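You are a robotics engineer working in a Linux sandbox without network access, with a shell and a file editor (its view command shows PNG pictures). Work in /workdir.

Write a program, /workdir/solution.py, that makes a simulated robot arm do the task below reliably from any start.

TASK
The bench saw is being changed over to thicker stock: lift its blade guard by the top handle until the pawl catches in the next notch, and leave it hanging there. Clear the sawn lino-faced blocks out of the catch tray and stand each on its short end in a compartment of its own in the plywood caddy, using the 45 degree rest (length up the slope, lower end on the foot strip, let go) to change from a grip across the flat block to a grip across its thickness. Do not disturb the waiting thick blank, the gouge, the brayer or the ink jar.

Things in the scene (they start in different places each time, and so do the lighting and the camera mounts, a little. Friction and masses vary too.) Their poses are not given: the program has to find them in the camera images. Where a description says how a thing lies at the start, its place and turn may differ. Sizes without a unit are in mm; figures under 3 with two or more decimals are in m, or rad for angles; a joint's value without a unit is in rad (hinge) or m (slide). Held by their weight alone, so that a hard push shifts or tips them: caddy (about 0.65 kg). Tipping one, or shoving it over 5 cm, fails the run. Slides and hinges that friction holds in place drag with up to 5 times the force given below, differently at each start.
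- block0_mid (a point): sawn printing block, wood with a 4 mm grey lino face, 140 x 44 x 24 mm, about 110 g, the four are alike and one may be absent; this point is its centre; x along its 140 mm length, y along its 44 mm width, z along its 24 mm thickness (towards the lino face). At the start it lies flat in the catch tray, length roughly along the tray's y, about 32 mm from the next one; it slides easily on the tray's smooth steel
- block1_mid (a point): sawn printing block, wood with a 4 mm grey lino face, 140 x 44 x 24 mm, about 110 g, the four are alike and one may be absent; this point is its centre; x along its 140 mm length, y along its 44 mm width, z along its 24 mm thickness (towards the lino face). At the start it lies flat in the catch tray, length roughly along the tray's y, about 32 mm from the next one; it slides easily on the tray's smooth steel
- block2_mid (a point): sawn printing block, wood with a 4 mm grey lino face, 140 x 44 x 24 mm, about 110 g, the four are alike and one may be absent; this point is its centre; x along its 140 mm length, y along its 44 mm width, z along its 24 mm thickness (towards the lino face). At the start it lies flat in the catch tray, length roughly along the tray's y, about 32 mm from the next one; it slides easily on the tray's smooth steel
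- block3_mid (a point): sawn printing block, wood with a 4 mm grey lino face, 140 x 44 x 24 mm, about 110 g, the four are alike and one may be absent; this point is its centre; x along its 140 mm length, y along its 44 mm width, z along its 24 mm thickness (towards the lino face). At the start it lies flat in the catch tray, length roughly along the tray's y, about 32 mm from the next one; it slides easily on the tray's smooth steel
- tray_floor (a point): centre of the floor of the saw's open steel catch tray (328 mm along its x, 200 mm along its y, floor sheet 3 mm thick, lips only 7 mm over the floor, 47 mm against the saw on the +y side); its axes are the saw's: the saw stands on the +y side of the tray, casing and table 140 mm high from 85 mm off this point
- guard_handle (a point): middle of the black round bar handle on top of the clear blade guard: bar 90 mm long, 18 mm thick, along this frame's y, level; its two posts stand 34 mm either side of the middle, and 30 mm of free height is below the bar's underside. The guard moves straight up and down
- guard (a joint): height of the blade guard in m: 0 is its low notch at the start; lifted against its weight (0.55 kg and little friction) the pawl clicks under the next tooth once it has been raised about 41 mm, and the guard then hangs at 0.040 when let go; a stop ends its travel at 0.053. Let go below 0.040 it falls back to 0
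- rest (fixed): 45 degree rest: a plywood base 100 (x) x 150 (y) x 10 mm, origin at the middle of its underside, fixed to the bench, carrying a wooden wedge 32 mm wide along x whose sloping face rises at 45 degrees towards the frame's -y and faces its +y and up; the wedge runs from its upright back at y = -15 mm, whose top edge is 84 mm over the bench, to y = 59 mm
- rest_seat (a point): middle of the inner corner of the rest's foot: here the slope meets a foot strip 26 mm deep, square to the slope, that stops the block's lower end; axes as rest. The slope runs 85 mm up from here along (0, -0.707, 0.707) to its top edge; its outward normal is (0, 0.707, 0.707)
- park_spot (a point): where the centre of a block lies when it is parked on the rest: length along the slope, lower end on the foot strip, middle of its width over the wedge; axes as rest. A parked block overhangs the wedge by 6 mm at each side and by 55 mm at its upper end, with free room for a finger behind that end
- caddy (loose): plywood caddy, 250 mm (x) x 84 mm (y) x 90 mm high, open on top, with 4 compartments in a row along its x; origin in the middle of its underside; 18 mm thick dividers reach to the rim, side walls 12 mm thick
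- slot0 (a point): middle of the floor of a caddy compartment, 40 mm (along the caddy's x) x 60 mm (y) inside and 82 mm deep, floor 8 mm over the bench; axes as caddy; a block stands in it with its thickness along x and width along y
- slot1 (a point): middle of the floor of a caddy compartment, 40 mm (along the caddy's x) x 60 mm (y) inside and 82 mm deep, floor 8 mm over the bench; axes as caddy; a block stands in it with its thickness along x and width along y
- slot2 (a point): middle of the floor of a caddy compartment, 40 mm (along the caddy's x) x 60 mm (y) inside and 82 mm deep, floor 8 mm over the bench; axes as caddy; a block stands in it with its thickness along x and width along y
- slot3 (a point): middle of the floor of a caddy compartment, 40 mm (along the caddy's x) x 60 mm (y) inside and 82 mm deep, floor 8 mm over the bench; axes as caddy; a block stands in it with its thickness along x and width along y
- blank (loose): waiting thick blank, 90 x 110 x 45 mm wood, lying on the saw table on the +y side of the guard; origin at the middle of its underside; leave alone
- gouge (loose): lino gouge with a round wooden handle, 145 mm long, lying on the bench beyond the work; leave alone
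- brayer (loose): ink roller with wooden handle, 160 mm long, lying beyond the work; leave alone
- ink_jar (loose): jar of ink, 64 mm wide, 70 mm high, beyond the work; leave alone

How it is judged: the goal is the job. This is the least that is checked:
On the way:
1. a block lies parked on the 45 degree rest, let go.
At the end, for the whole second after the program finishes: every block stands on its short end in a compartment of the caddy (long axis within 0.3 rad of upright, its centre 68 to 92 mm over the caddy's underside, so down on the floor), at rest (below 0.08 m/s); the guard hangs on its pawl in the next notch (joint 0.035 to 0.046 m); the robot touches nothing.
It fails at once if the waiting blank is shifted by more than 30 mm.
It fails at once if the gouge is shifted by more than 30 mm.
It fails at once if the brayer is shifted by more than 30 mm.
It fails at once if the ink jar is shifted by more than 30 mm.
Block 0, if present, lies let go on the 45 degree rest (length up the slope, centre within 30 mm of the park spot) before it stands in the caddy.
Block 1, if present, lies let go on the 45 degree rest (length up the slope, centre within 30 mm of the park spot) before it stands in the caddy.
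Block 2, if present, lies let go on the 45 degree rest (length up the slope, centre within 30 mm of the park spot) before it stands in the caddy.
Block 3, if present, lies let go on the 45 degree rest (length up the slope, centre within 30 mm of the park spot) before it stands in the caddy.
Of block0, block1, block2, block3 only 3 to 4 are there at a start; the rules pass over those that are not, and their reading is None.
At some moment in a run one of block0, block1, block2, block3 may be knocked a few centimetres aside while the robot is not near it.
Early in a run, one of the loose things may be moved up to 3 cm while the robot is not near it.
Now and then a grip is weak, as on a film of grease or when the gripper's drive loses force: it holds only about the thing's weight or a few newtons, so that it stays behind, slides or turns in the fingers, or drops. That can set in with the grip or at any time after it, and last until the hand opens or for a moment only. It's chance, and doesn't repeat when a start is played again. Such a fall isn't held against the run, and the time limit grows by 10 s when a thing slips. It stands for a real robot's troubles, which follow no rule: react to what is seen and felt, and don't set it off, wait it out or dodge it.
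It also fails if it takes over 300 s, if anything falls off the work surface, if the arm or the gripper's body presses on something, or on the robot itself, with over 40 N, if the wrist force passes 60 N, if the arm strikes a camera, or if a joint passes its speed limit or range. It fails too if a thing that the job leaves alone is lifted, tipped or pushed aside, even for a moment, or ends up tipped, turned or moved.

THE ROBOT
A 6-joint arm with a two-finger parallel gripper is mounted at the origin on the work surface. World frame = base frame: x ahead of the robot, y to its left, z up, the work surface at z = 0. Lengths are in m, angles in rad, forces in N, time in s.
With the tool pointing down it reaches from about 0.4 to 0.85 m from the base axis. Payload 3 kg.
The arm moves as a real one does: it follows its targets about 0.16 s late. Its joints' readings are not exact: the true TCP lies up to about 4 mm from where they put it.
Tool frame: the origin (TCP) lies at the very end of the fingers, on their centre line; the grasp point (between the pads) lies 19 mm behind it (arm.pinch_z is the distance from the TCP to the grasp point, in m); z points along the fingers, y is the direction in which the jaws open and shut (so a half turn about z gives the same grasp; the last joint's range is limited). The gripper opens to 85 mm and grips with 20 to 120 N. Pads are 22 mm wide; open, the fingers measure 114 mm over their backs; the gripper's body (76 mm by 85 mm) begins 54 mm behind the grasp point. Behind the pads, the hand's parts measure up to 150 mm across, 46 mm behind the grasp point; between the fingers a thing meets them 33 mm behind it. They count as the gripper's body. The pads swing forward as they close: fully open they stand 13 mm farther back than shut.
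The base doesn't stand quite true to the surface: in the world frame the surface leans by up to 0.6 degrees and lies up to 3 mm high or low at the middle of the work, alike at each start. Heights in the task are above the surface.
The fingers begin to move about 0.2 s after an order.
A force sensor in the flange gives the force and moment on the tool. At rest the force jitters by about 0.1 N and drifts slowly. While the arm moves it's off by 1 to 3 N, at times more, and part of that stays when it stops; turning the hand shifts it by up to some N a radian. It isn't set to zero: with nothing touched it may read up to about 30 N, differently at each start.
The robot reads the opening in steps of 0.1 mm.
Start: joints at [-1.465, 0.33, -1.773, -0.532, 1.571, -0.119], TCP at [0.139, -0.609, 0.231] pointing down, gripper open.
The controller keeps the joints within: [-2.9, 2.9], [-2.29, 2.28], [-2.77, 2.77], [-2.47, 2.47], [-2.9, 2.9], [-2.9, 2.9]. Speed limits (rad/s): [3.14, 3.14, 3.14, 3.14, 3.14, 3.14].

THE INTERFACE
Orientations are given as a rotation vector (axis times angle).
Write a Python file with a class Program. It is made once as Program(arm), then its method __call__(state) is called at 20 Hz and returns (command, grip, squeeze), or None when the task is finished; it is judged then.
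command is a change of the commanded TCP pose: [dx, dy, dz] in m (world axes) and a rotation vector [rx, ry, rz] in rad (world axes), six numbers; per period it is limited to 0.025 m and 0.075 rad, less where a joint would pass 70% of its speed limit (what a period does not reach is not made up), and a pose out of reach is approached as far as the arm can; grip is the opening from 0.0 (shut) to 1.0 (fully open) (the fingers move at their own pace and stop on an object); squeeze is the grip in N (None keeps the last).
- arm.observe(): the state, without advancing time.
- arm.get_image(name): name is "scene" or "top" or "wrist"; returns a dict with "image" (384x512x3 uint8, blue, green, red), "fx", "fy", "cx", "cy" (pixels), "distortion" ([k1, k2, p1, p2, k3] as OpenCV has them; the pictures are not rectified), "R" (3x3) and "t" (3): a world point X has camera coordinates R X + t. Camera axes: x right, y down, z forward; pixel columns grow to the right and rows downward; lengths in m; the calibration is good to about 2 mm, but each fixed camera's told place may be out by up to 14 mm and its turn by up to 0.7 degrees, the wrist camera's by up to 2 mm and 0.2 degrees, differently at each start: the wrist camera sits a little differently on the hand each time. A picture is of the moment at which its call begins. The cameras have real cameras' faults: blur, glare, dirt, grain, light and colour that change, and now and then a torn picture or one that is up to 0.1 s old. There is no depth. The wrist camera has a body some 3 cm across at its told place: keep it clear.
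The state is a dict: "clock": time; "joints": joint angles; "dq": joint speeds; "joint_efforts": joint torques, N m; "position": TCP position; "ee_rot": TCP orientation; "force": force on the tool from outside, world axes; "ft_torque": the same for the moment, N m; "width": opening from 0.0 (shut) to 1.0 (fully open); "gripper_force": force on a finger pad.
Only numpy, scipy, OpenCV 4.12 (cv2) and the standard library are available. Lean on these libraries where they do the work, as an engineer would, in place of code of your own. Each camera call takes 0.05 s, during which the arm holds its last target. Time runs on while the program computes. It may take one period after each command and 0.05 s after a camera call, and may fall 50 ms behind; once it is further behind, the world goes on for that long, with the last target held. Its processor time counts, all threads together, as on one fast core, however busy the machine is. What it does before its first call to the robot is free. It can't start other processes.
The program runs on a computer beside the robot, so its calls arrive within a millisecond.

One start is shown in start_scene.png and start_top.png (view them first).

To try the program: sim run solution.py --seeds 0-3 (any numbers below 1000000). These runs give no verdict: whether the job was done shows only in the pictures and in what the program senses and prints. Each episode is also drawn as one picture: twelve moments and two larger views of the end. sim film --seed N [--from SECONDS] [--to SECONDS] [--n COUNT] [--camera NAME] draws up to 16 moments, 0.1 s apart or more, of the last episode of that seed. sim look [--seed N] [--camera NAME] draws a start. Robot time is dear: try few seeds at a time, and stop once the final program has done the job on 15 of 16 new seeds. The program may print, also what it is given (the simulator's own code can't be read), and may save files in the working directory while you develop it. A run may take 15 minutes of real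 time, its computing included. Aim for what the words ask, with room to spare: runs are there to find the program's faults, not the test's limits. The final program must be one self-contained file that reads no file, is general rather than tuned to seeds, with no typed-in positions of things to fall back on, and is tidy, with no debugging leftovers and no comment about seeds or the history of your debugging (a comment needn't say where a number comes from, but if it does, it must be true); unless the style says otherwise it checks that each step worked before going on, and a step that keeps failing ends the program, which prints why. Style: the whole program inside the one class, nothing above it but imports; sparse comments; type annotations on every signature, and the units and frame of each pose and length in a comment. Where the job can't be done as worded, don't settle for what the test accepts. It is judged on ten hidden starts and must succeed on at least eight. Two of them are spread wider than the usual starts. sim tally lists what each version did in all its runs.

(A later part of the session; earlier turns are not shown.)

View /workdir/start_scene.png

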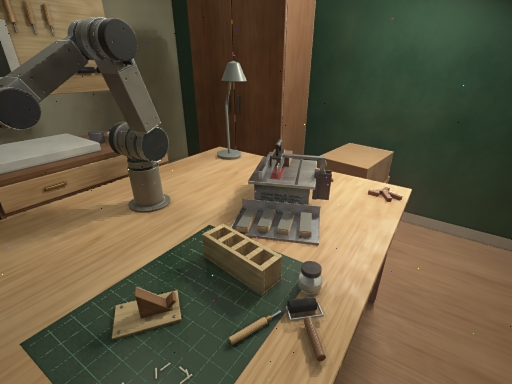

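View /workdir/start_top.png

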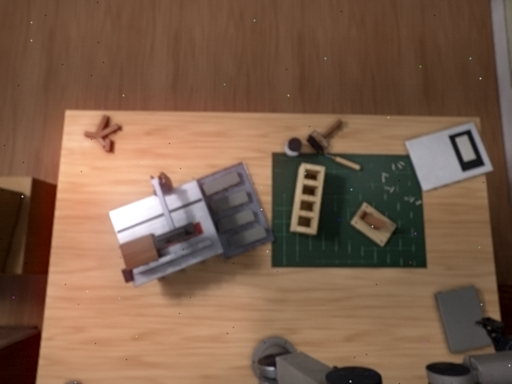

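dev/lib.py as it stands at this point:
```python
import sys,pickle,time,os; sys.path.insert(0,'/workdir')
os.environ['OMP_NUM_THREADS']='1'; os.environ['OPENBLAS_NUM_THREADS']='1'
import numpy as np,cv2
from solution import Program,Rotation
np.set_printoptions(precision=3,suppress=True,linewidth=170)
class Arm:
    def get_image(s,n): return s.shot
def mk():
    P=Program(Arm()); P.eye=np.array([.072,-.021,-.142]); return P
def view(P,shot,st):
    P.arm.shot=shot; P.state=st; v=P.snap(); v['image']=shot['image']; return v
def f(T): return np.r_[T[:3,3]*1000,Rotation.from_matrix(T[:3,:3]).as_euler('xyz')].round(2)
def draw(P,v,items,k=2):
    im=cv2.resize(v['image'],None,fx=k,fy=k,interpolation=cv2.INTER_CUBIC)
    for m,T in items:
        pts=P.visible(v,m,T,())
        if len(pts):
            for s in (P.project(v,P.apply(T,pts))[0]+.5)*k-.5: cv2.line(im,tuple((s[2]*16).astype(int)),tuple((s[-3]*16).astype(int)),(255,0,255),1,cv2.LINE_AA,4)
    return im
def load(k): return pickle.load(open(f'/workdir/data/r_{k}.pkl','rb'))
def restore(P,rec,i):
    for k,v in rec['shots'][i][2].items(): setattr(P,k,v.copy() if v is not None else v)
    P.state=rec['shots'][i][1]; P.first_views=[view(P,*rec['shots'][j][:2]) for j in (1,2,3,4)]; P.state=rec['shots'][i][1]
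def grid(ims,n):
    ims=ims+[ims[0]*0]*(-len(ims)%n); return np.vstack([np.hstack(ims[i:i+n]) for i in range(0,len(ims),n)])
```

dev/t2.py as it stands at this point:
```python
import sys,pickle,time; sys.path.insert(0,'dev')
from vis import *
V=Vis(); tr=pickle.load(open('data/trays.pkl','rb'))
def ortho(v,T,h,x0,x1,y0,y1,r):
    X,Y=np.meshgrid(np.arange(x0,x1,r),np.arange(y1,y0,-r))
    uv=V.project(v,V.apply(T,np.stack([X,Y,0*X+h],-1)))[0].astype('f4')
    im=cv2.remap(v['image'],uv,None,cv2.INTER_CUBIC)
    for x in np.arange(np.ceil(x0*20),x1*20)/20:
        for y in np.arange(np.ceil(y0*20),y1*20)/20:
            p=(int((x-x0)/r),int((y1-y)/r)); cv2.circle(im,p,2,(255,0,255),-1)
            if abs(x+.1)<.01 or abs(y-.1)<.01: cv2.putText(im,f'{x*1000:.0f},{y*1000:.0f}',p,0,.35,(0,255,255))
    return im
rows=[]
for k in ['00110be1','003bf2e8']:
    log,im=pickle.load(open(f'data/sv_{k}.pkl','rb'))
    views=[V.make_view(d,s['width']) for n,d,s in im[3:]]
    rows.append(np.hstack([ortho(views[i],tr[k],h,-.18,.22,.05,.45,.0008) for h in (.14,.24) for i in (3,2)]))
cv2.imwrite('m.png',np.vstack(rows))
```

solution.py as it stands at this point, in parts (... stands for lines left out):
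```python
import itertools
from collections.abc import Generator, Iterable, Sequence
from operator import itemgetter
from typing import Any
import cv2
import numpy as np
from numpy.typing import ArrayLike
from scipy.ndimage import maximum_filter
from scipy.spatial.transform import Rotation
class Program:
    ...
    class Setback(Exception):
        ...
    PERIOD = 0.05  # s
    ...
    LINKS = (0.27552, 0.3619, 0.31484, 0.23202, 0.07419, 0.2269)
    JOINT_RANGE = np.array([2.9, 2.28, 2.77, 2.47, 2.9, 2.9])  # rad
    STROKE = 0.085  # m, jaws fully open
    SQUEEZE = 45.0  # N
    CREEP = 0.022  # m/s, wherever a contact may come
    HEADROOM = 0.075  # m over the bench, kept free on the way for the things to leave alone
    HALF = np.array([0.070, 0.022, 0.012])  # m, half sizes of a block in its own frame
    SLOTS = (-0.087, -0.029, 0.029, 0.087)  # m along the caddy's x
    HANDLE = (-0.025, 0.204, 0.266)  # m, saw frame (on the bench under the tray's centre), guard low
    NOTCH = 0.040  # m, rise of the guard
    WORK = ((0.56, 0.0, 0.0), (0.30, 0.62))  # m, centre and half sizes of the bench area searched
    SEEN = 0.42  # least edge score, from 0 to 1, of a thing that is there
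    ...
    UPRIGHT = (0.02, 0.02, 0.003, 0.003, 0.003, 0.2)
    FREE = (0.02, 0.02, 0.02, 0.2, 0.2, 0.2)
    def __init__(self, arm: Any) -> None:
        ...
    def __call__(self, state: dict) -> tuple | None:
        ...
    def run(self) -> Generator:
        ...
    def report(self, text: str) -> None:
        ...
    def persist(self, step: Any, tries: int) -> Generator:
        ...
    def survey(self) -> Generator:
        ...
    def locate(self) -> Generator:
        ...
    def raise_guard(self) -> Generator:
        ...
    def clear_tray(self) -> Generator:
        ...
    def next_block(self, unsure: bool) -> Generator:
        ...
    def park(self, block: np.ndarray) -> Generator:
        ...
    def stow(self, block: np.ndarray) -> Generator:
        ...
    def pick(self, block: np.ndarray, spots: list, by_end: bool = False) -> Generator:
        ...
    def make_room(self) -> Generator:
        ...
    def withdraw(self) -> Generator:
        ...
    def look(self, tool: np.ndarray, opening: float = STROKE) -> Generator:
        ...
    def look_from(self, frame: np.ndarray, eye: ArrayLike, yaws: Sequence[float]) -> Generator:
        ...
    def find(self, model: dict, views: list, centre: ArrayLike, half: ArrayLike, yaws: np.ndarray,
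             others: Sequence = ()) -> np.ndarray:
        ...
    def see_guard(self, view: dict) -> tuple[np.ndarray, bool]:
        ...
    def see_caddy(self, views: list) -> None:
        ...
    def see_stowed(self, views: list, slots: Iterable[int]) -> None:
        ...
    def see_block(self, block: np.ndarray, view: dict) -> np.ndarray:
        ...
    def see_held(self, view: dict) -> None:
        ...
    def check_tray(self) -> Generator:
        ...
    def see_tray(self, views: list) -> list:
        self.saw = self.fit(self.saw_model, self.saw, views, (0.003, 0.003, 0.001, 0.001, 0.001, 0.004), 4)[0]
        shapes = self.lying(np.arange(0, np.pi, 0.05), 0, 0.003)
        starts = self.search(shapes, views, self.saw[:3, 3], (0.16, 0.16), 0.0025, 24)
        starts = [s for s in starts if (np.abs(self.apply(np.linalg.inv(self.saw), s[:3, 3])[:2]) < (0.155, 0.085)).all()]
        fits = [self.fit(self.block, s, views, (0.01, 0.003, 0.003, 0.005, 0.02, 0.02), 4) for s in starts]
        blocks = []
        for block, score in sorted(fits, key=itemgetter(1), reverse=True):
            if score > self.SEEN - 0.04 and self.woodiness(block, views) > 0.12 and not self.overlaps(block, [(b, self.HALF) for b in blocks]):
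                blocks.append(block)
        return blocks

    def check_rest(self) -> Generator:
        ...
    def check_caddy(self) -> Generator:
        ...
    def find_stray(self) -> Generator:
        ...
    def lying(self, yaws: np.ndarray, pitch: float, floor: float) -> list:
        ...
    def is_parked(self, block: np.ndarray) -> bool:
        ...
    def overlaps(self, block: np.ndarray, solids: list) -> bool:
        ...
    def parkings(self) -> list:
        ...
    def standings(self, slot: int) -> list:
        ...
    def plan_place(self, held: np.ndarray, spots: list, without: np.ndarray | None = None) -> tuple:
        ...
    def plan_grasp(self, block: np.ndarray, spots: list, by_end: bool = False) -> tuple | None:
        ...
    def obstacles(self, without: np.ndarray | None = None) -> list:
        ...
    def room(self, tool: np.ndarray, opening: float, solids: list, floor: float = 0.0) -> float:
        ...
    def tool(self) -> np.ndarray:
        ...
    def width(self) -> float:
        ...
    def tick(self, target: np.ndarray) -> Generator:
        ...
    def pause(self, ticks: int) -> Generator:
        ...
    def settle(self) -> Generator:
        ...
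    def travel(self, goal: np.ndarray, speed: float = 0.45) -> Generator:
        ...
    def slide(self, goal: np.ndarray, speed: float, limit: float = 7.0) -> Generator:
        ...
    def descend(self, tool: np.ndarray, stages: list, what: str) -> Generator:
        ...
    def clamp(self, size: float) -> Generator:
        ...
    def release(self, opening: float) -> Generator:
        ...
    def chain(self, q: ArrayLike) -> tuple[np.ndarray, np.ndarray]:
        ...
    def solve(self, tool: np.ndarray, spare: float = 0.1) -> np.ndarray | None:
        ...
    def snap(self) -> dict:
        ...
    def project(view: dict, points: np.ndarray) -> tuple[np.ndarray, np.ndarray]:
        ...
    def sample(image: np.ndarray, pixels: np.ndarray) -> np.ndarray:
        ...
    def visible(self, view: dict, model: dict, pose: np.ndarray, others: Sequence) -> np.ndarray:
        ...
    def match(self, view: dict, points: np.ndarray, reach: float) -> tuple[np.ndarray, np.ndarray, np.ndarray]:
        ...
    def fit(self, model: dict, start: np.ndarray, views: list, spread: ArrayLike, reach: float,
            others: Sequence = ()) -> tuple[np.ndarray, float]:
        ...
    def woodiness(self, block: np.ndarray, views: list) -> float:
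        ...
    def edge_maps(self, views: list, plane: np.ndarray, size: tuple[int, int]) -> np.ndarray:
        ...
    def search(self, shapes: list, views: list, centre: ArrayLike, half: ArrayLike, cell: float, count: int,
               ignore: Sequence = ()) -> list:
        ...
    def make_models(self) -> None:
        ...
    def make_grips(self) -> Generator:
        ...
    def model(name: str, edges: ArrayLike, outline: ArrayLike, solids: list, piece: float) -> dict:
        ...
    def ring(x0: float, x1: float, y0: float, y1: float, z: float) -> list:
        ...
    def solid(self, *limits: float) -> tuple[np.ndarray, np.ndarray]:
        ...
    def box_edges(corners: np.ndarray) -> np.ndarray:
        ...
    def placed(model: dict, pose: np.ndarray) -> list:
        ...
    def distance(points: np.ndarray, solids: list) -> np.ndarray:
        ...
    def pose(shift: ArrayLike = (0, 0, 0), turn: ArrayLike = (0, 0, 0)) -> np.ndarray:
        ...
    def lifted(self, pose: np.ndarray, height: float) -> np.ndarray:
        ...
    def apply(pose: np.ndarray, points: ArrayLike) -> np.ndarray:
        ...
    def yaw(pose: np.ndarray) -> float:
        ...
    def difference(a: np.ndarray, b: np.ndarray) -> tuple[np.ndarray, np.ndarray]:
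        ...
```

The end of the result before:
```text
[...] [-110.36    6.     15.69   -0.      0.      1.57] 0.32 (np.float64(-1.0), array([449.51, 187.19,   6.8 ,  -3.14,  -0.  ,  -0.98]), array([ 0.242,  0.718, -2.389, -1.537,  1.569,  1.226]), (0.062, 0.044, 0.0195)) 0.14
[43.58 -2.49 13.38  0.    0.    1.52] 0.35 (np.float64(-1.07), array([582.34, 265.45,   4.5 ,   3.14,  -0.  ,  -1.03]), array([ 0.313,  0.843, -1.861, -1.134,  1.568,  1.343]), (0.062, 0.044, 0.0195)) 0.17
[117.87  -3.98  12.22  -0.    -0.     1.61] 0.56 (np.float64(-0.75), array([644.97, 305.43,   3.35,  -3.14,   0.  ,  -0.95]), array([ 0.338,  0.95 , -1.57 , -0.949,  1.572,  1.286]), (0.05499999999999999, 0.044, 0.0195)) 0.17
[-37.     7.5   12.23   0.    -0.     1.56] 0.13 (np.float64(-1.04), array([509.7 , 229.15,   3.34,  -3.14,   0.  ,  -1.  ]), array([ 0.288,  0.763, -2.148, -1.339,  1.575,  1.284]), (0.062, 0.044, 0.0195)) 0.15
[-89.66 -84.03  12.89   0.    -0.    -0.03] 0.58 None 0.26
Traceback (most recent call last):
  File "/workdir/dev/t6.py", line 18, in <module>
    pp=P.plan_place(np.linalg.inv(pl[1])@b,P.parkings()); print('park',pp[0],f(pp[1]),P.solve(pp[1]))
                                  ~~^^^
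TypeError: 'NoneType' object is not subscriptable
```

```bash
cd /workdir; python3 - <<'E'
s=open('solution.py').read()
s=s.replace("""        starts = [s for s in starts if (np.abs(self.apply(np.linalg.inv(self.saw), s[:3, 3])[:2]) < (0.155, 0.085)).all()]
""","""        inside = (0.168, 0.104)  # m, saw frame
        starts = [s for s in starts if (np.abs(self.apply(np.linalg.inv(self.saw) @ s, self.corners)[:, :2]) < inside).all()]
""")
open('solution.py','w').write(s)
E
cat > dev/t7.py <<'E'
from lib import *
P=mk()
def show(views):
    fit=P.fit; L=[]
    def ff(*a): r=fit(*a); L.append(r); return r
    P.fit=ff; bl=P.see_tray(views); P.fit=fit
    for b,s in sorted(L[1:],key=lambda a:-a[1])[:9]: print('  ',f(np.linalg.inv(P.saw)@b),round(s,2),round(P.woodiness(b,views),2),any(b is x for x in bl))
for k in ['00439b18','00110be1','00051a68','003bf2e8']:
    log,im=pickle.load(open(f'data/sv_{k}.pkl','rb'))
    views=[view(P,d,s) for n,d,s in im[3:]]
    P.saw = P.find(P.saw_model, views, *P.WORK, np.arange(0, 2 * np.pi, 0.05)); print(k)
    show(views[1:3])
    if k=='00110be1':
        log,im=pickle.load(open(f'data/cl_{k}.pkl','rb')); print('close'); show([view(P,d,s) for n,d,s in im[12:14]])
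E
python3 dev/t7.py
```

```text
00439b18
   [-108.01    2.87   14.8     0.      0.      1.59] 0.63 0.31 True
   [117.23  -4.18  14.69   0.     0.     1.52] 0.61 0.0 False
   [40.01  4.79 14.68  0.    0.01  1.62] 0.55 0.04 False
   [115.42 -31.03  15.41   0.     0.     1.5 ] 0.52 0.0 False
   [-106.86  -26.25   16.16    0.      0.      1.59] 0.51 0.31 False
   [-107.5    24.36   15.44    0.     -0.      1.55] 0.5 0.28 False
   [152.   -24.18  24.91   1.57  -0.     1.54] 0.46 0.0 False
   [151.97   7.52  24.36   1.57   0.     1.57] 0.44 0.03 False
   [ 79.49 -24.23  25.01   1.57   0.     1.59] 0.43 0.0 False
00110be1
   [-110.36    6.     15.69   -0.      0.      1.57] 0.7 0.32 True
   [43.58 -2.49 13.38  0.    0.    1.52] 0.67 0.35 True
   [117.87  -3.98  12.22  -0.    -0.     1.61] 0.67 0.56 True
   [-37.     7.5   12.23   0.    -0.     1.56] 0.59 0.13 True
   [44.56 18.41 13.44 -0.   -0.    1.52] 0.56 0.34 False
   [-74.68  11.32  22.21   1.57  -0.     1.57] 0.55 0.0 False
   [ 42.25 -30.39  13.79   0.     0.     1.52] 0.55 0.38 False
   [118.58 -31.27  12.75  -0.     0.     1.6 ] 0.54 0.54 False
   [-75.    -7.38  21.53   1.57   0.     1.56] 0.52 0.0 False
close
   [-30.64   2.82  14.14   0.     0.     1.55] 0.68 0.51 True
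   [50.14 -2.98 13.77 -0.    0.    1.52] 0.67 0.53 True
   [-103.58    6.68   15.2     0.      0.      1.57] 0.63 0.51 True
   [123.43  -8.49  15.44   0.     0.01   1.6 ] 0.57 0.59 True
   [ 49.15 -24.09  13.82  -0.     0.     1.52] 0.56 0.54 False
   [123.93 -29.28  15.92   0.     0.01   1.6 ] 0.54 0.5 False
   [-31.15 -24.77  14.36   0.     0.     1.55] 0.51 0.51 False
   [51.   14.77 13.8  -0.    0.    1.52] 0.51 0.53 False
   [122.61  13.9   15.57   0.     0.01   1.6 ] 0.51 0.6 False
00051a68
   [117.52  -2.04  14.58   0.     0.     1.55] 0.55 0.07 False
   [43.44 -1.41 14.31  0.    0.    1.63] 0.55 0.0 False
   [-32.66   1.35  14.59   0.    -0.     1.54] 0.53 0.26 True
   [116.88 -28.94  14.44   0.    -0.01   1.54] 0.49 0.07 False
   [ 44.86 -28.94  14.29   0.    -0.     1.62] 0.47 0.0 False
   [ 81.81 -17.11  24.46   1.57  -0.     1.56] 0.46 0.0 False
   [148.88 -22.47  24.01   1.57   0.     1.55] 0.41 0.06 False
   [148.57   8.69  24.54   1.57  -0.     1.57] 0.38 0.05 False
   [-69.06  86.44  26.56   1.57   0.     3.13] 0.31 0.0 False
003bf2e8
   [-109.9    -0.91   14.47    0.      0.      1.6 ] 0.67 0.46 True
   [117.75   3.74  13.91   0.     0.     1.5 ] 0.59 0.2 True
   [40.89  4.39 14.21  0.    0.    1.55] 0.53 0.0 False
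   [117.43 -21.7   13.38   0.     0.     1.5 ] 0.43 0.17 False
   [ 79.99 -10.42  25.12   1.57   0.     1.44] 0.38 0.0 False
   [ 76.93 -30.77  24.91   1.57  -0.     1.44] 0.38 0.0 False
   [143.16 -30.59  24.5    1.57   0.     1.55] 0.34 0.05 False
   [-133.76  -30.27   24.95    1.57   -0.      1.6 ] 0.33 0.06 False
   [-16.02  88.75  27.25   1.57   0.    -0.  ] 0.31 0.0 False
```

```bash
cd /workdir; python3 - <<'E'
s=open('solution.py').read()
s=s.replace("""        self.saw = self.fit(self.saw_model, self.saw, views, (0.003, 0.003, 0.001, 0.001, 0.001, 0.004), 4)[0]
""","""        starts = [self.saw @ self.pose((x, y, 0)) for x in (0, -0.005, 0.005) for y in (0, -0.004, 0.004)]
        spread = (0.003, 0.003, 0.0003, 0.0002, 0.0002, 0.002)
        self.saw = max((self.fit(self.saw_model, s, views, spread, 3) for s in starts), key=itemgetter(1))[0]
""").replace("inside = (0.168, 0.104)","inside = (0.171, 0.105)")
open('solution.py','w').write(s)
E
cat > dev/go.sh <<'E'
cd /workdir; cat solution.py dev/wrap.txt $2 > dev/rec.py; sim run dev/rec.py --seeds $1
E
bash dev/go.sh 0
```

```text
seed 0: ran (60.03 s, 1.03 s of it while the program computed)
  peaks (forces smoothed over 0.04 s; joint_speed as a share of its limit): {'wrist_N': 32.34, 'joint_speed': 0.42}
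  printed:
      17.7 s  the guard did not stay up
      27.4 s  the guard did not stay up
      37.4 s  the guard did not stay up
      47.2 s  the guard did not stay up
      57.0 s  the guard did not stay up
      58.5 s  giving up: raise_guard failed 5 times
    rec 00439b18
seed 0 drawn, picture: /workdir/pics/film_7_0.png
1 run
```

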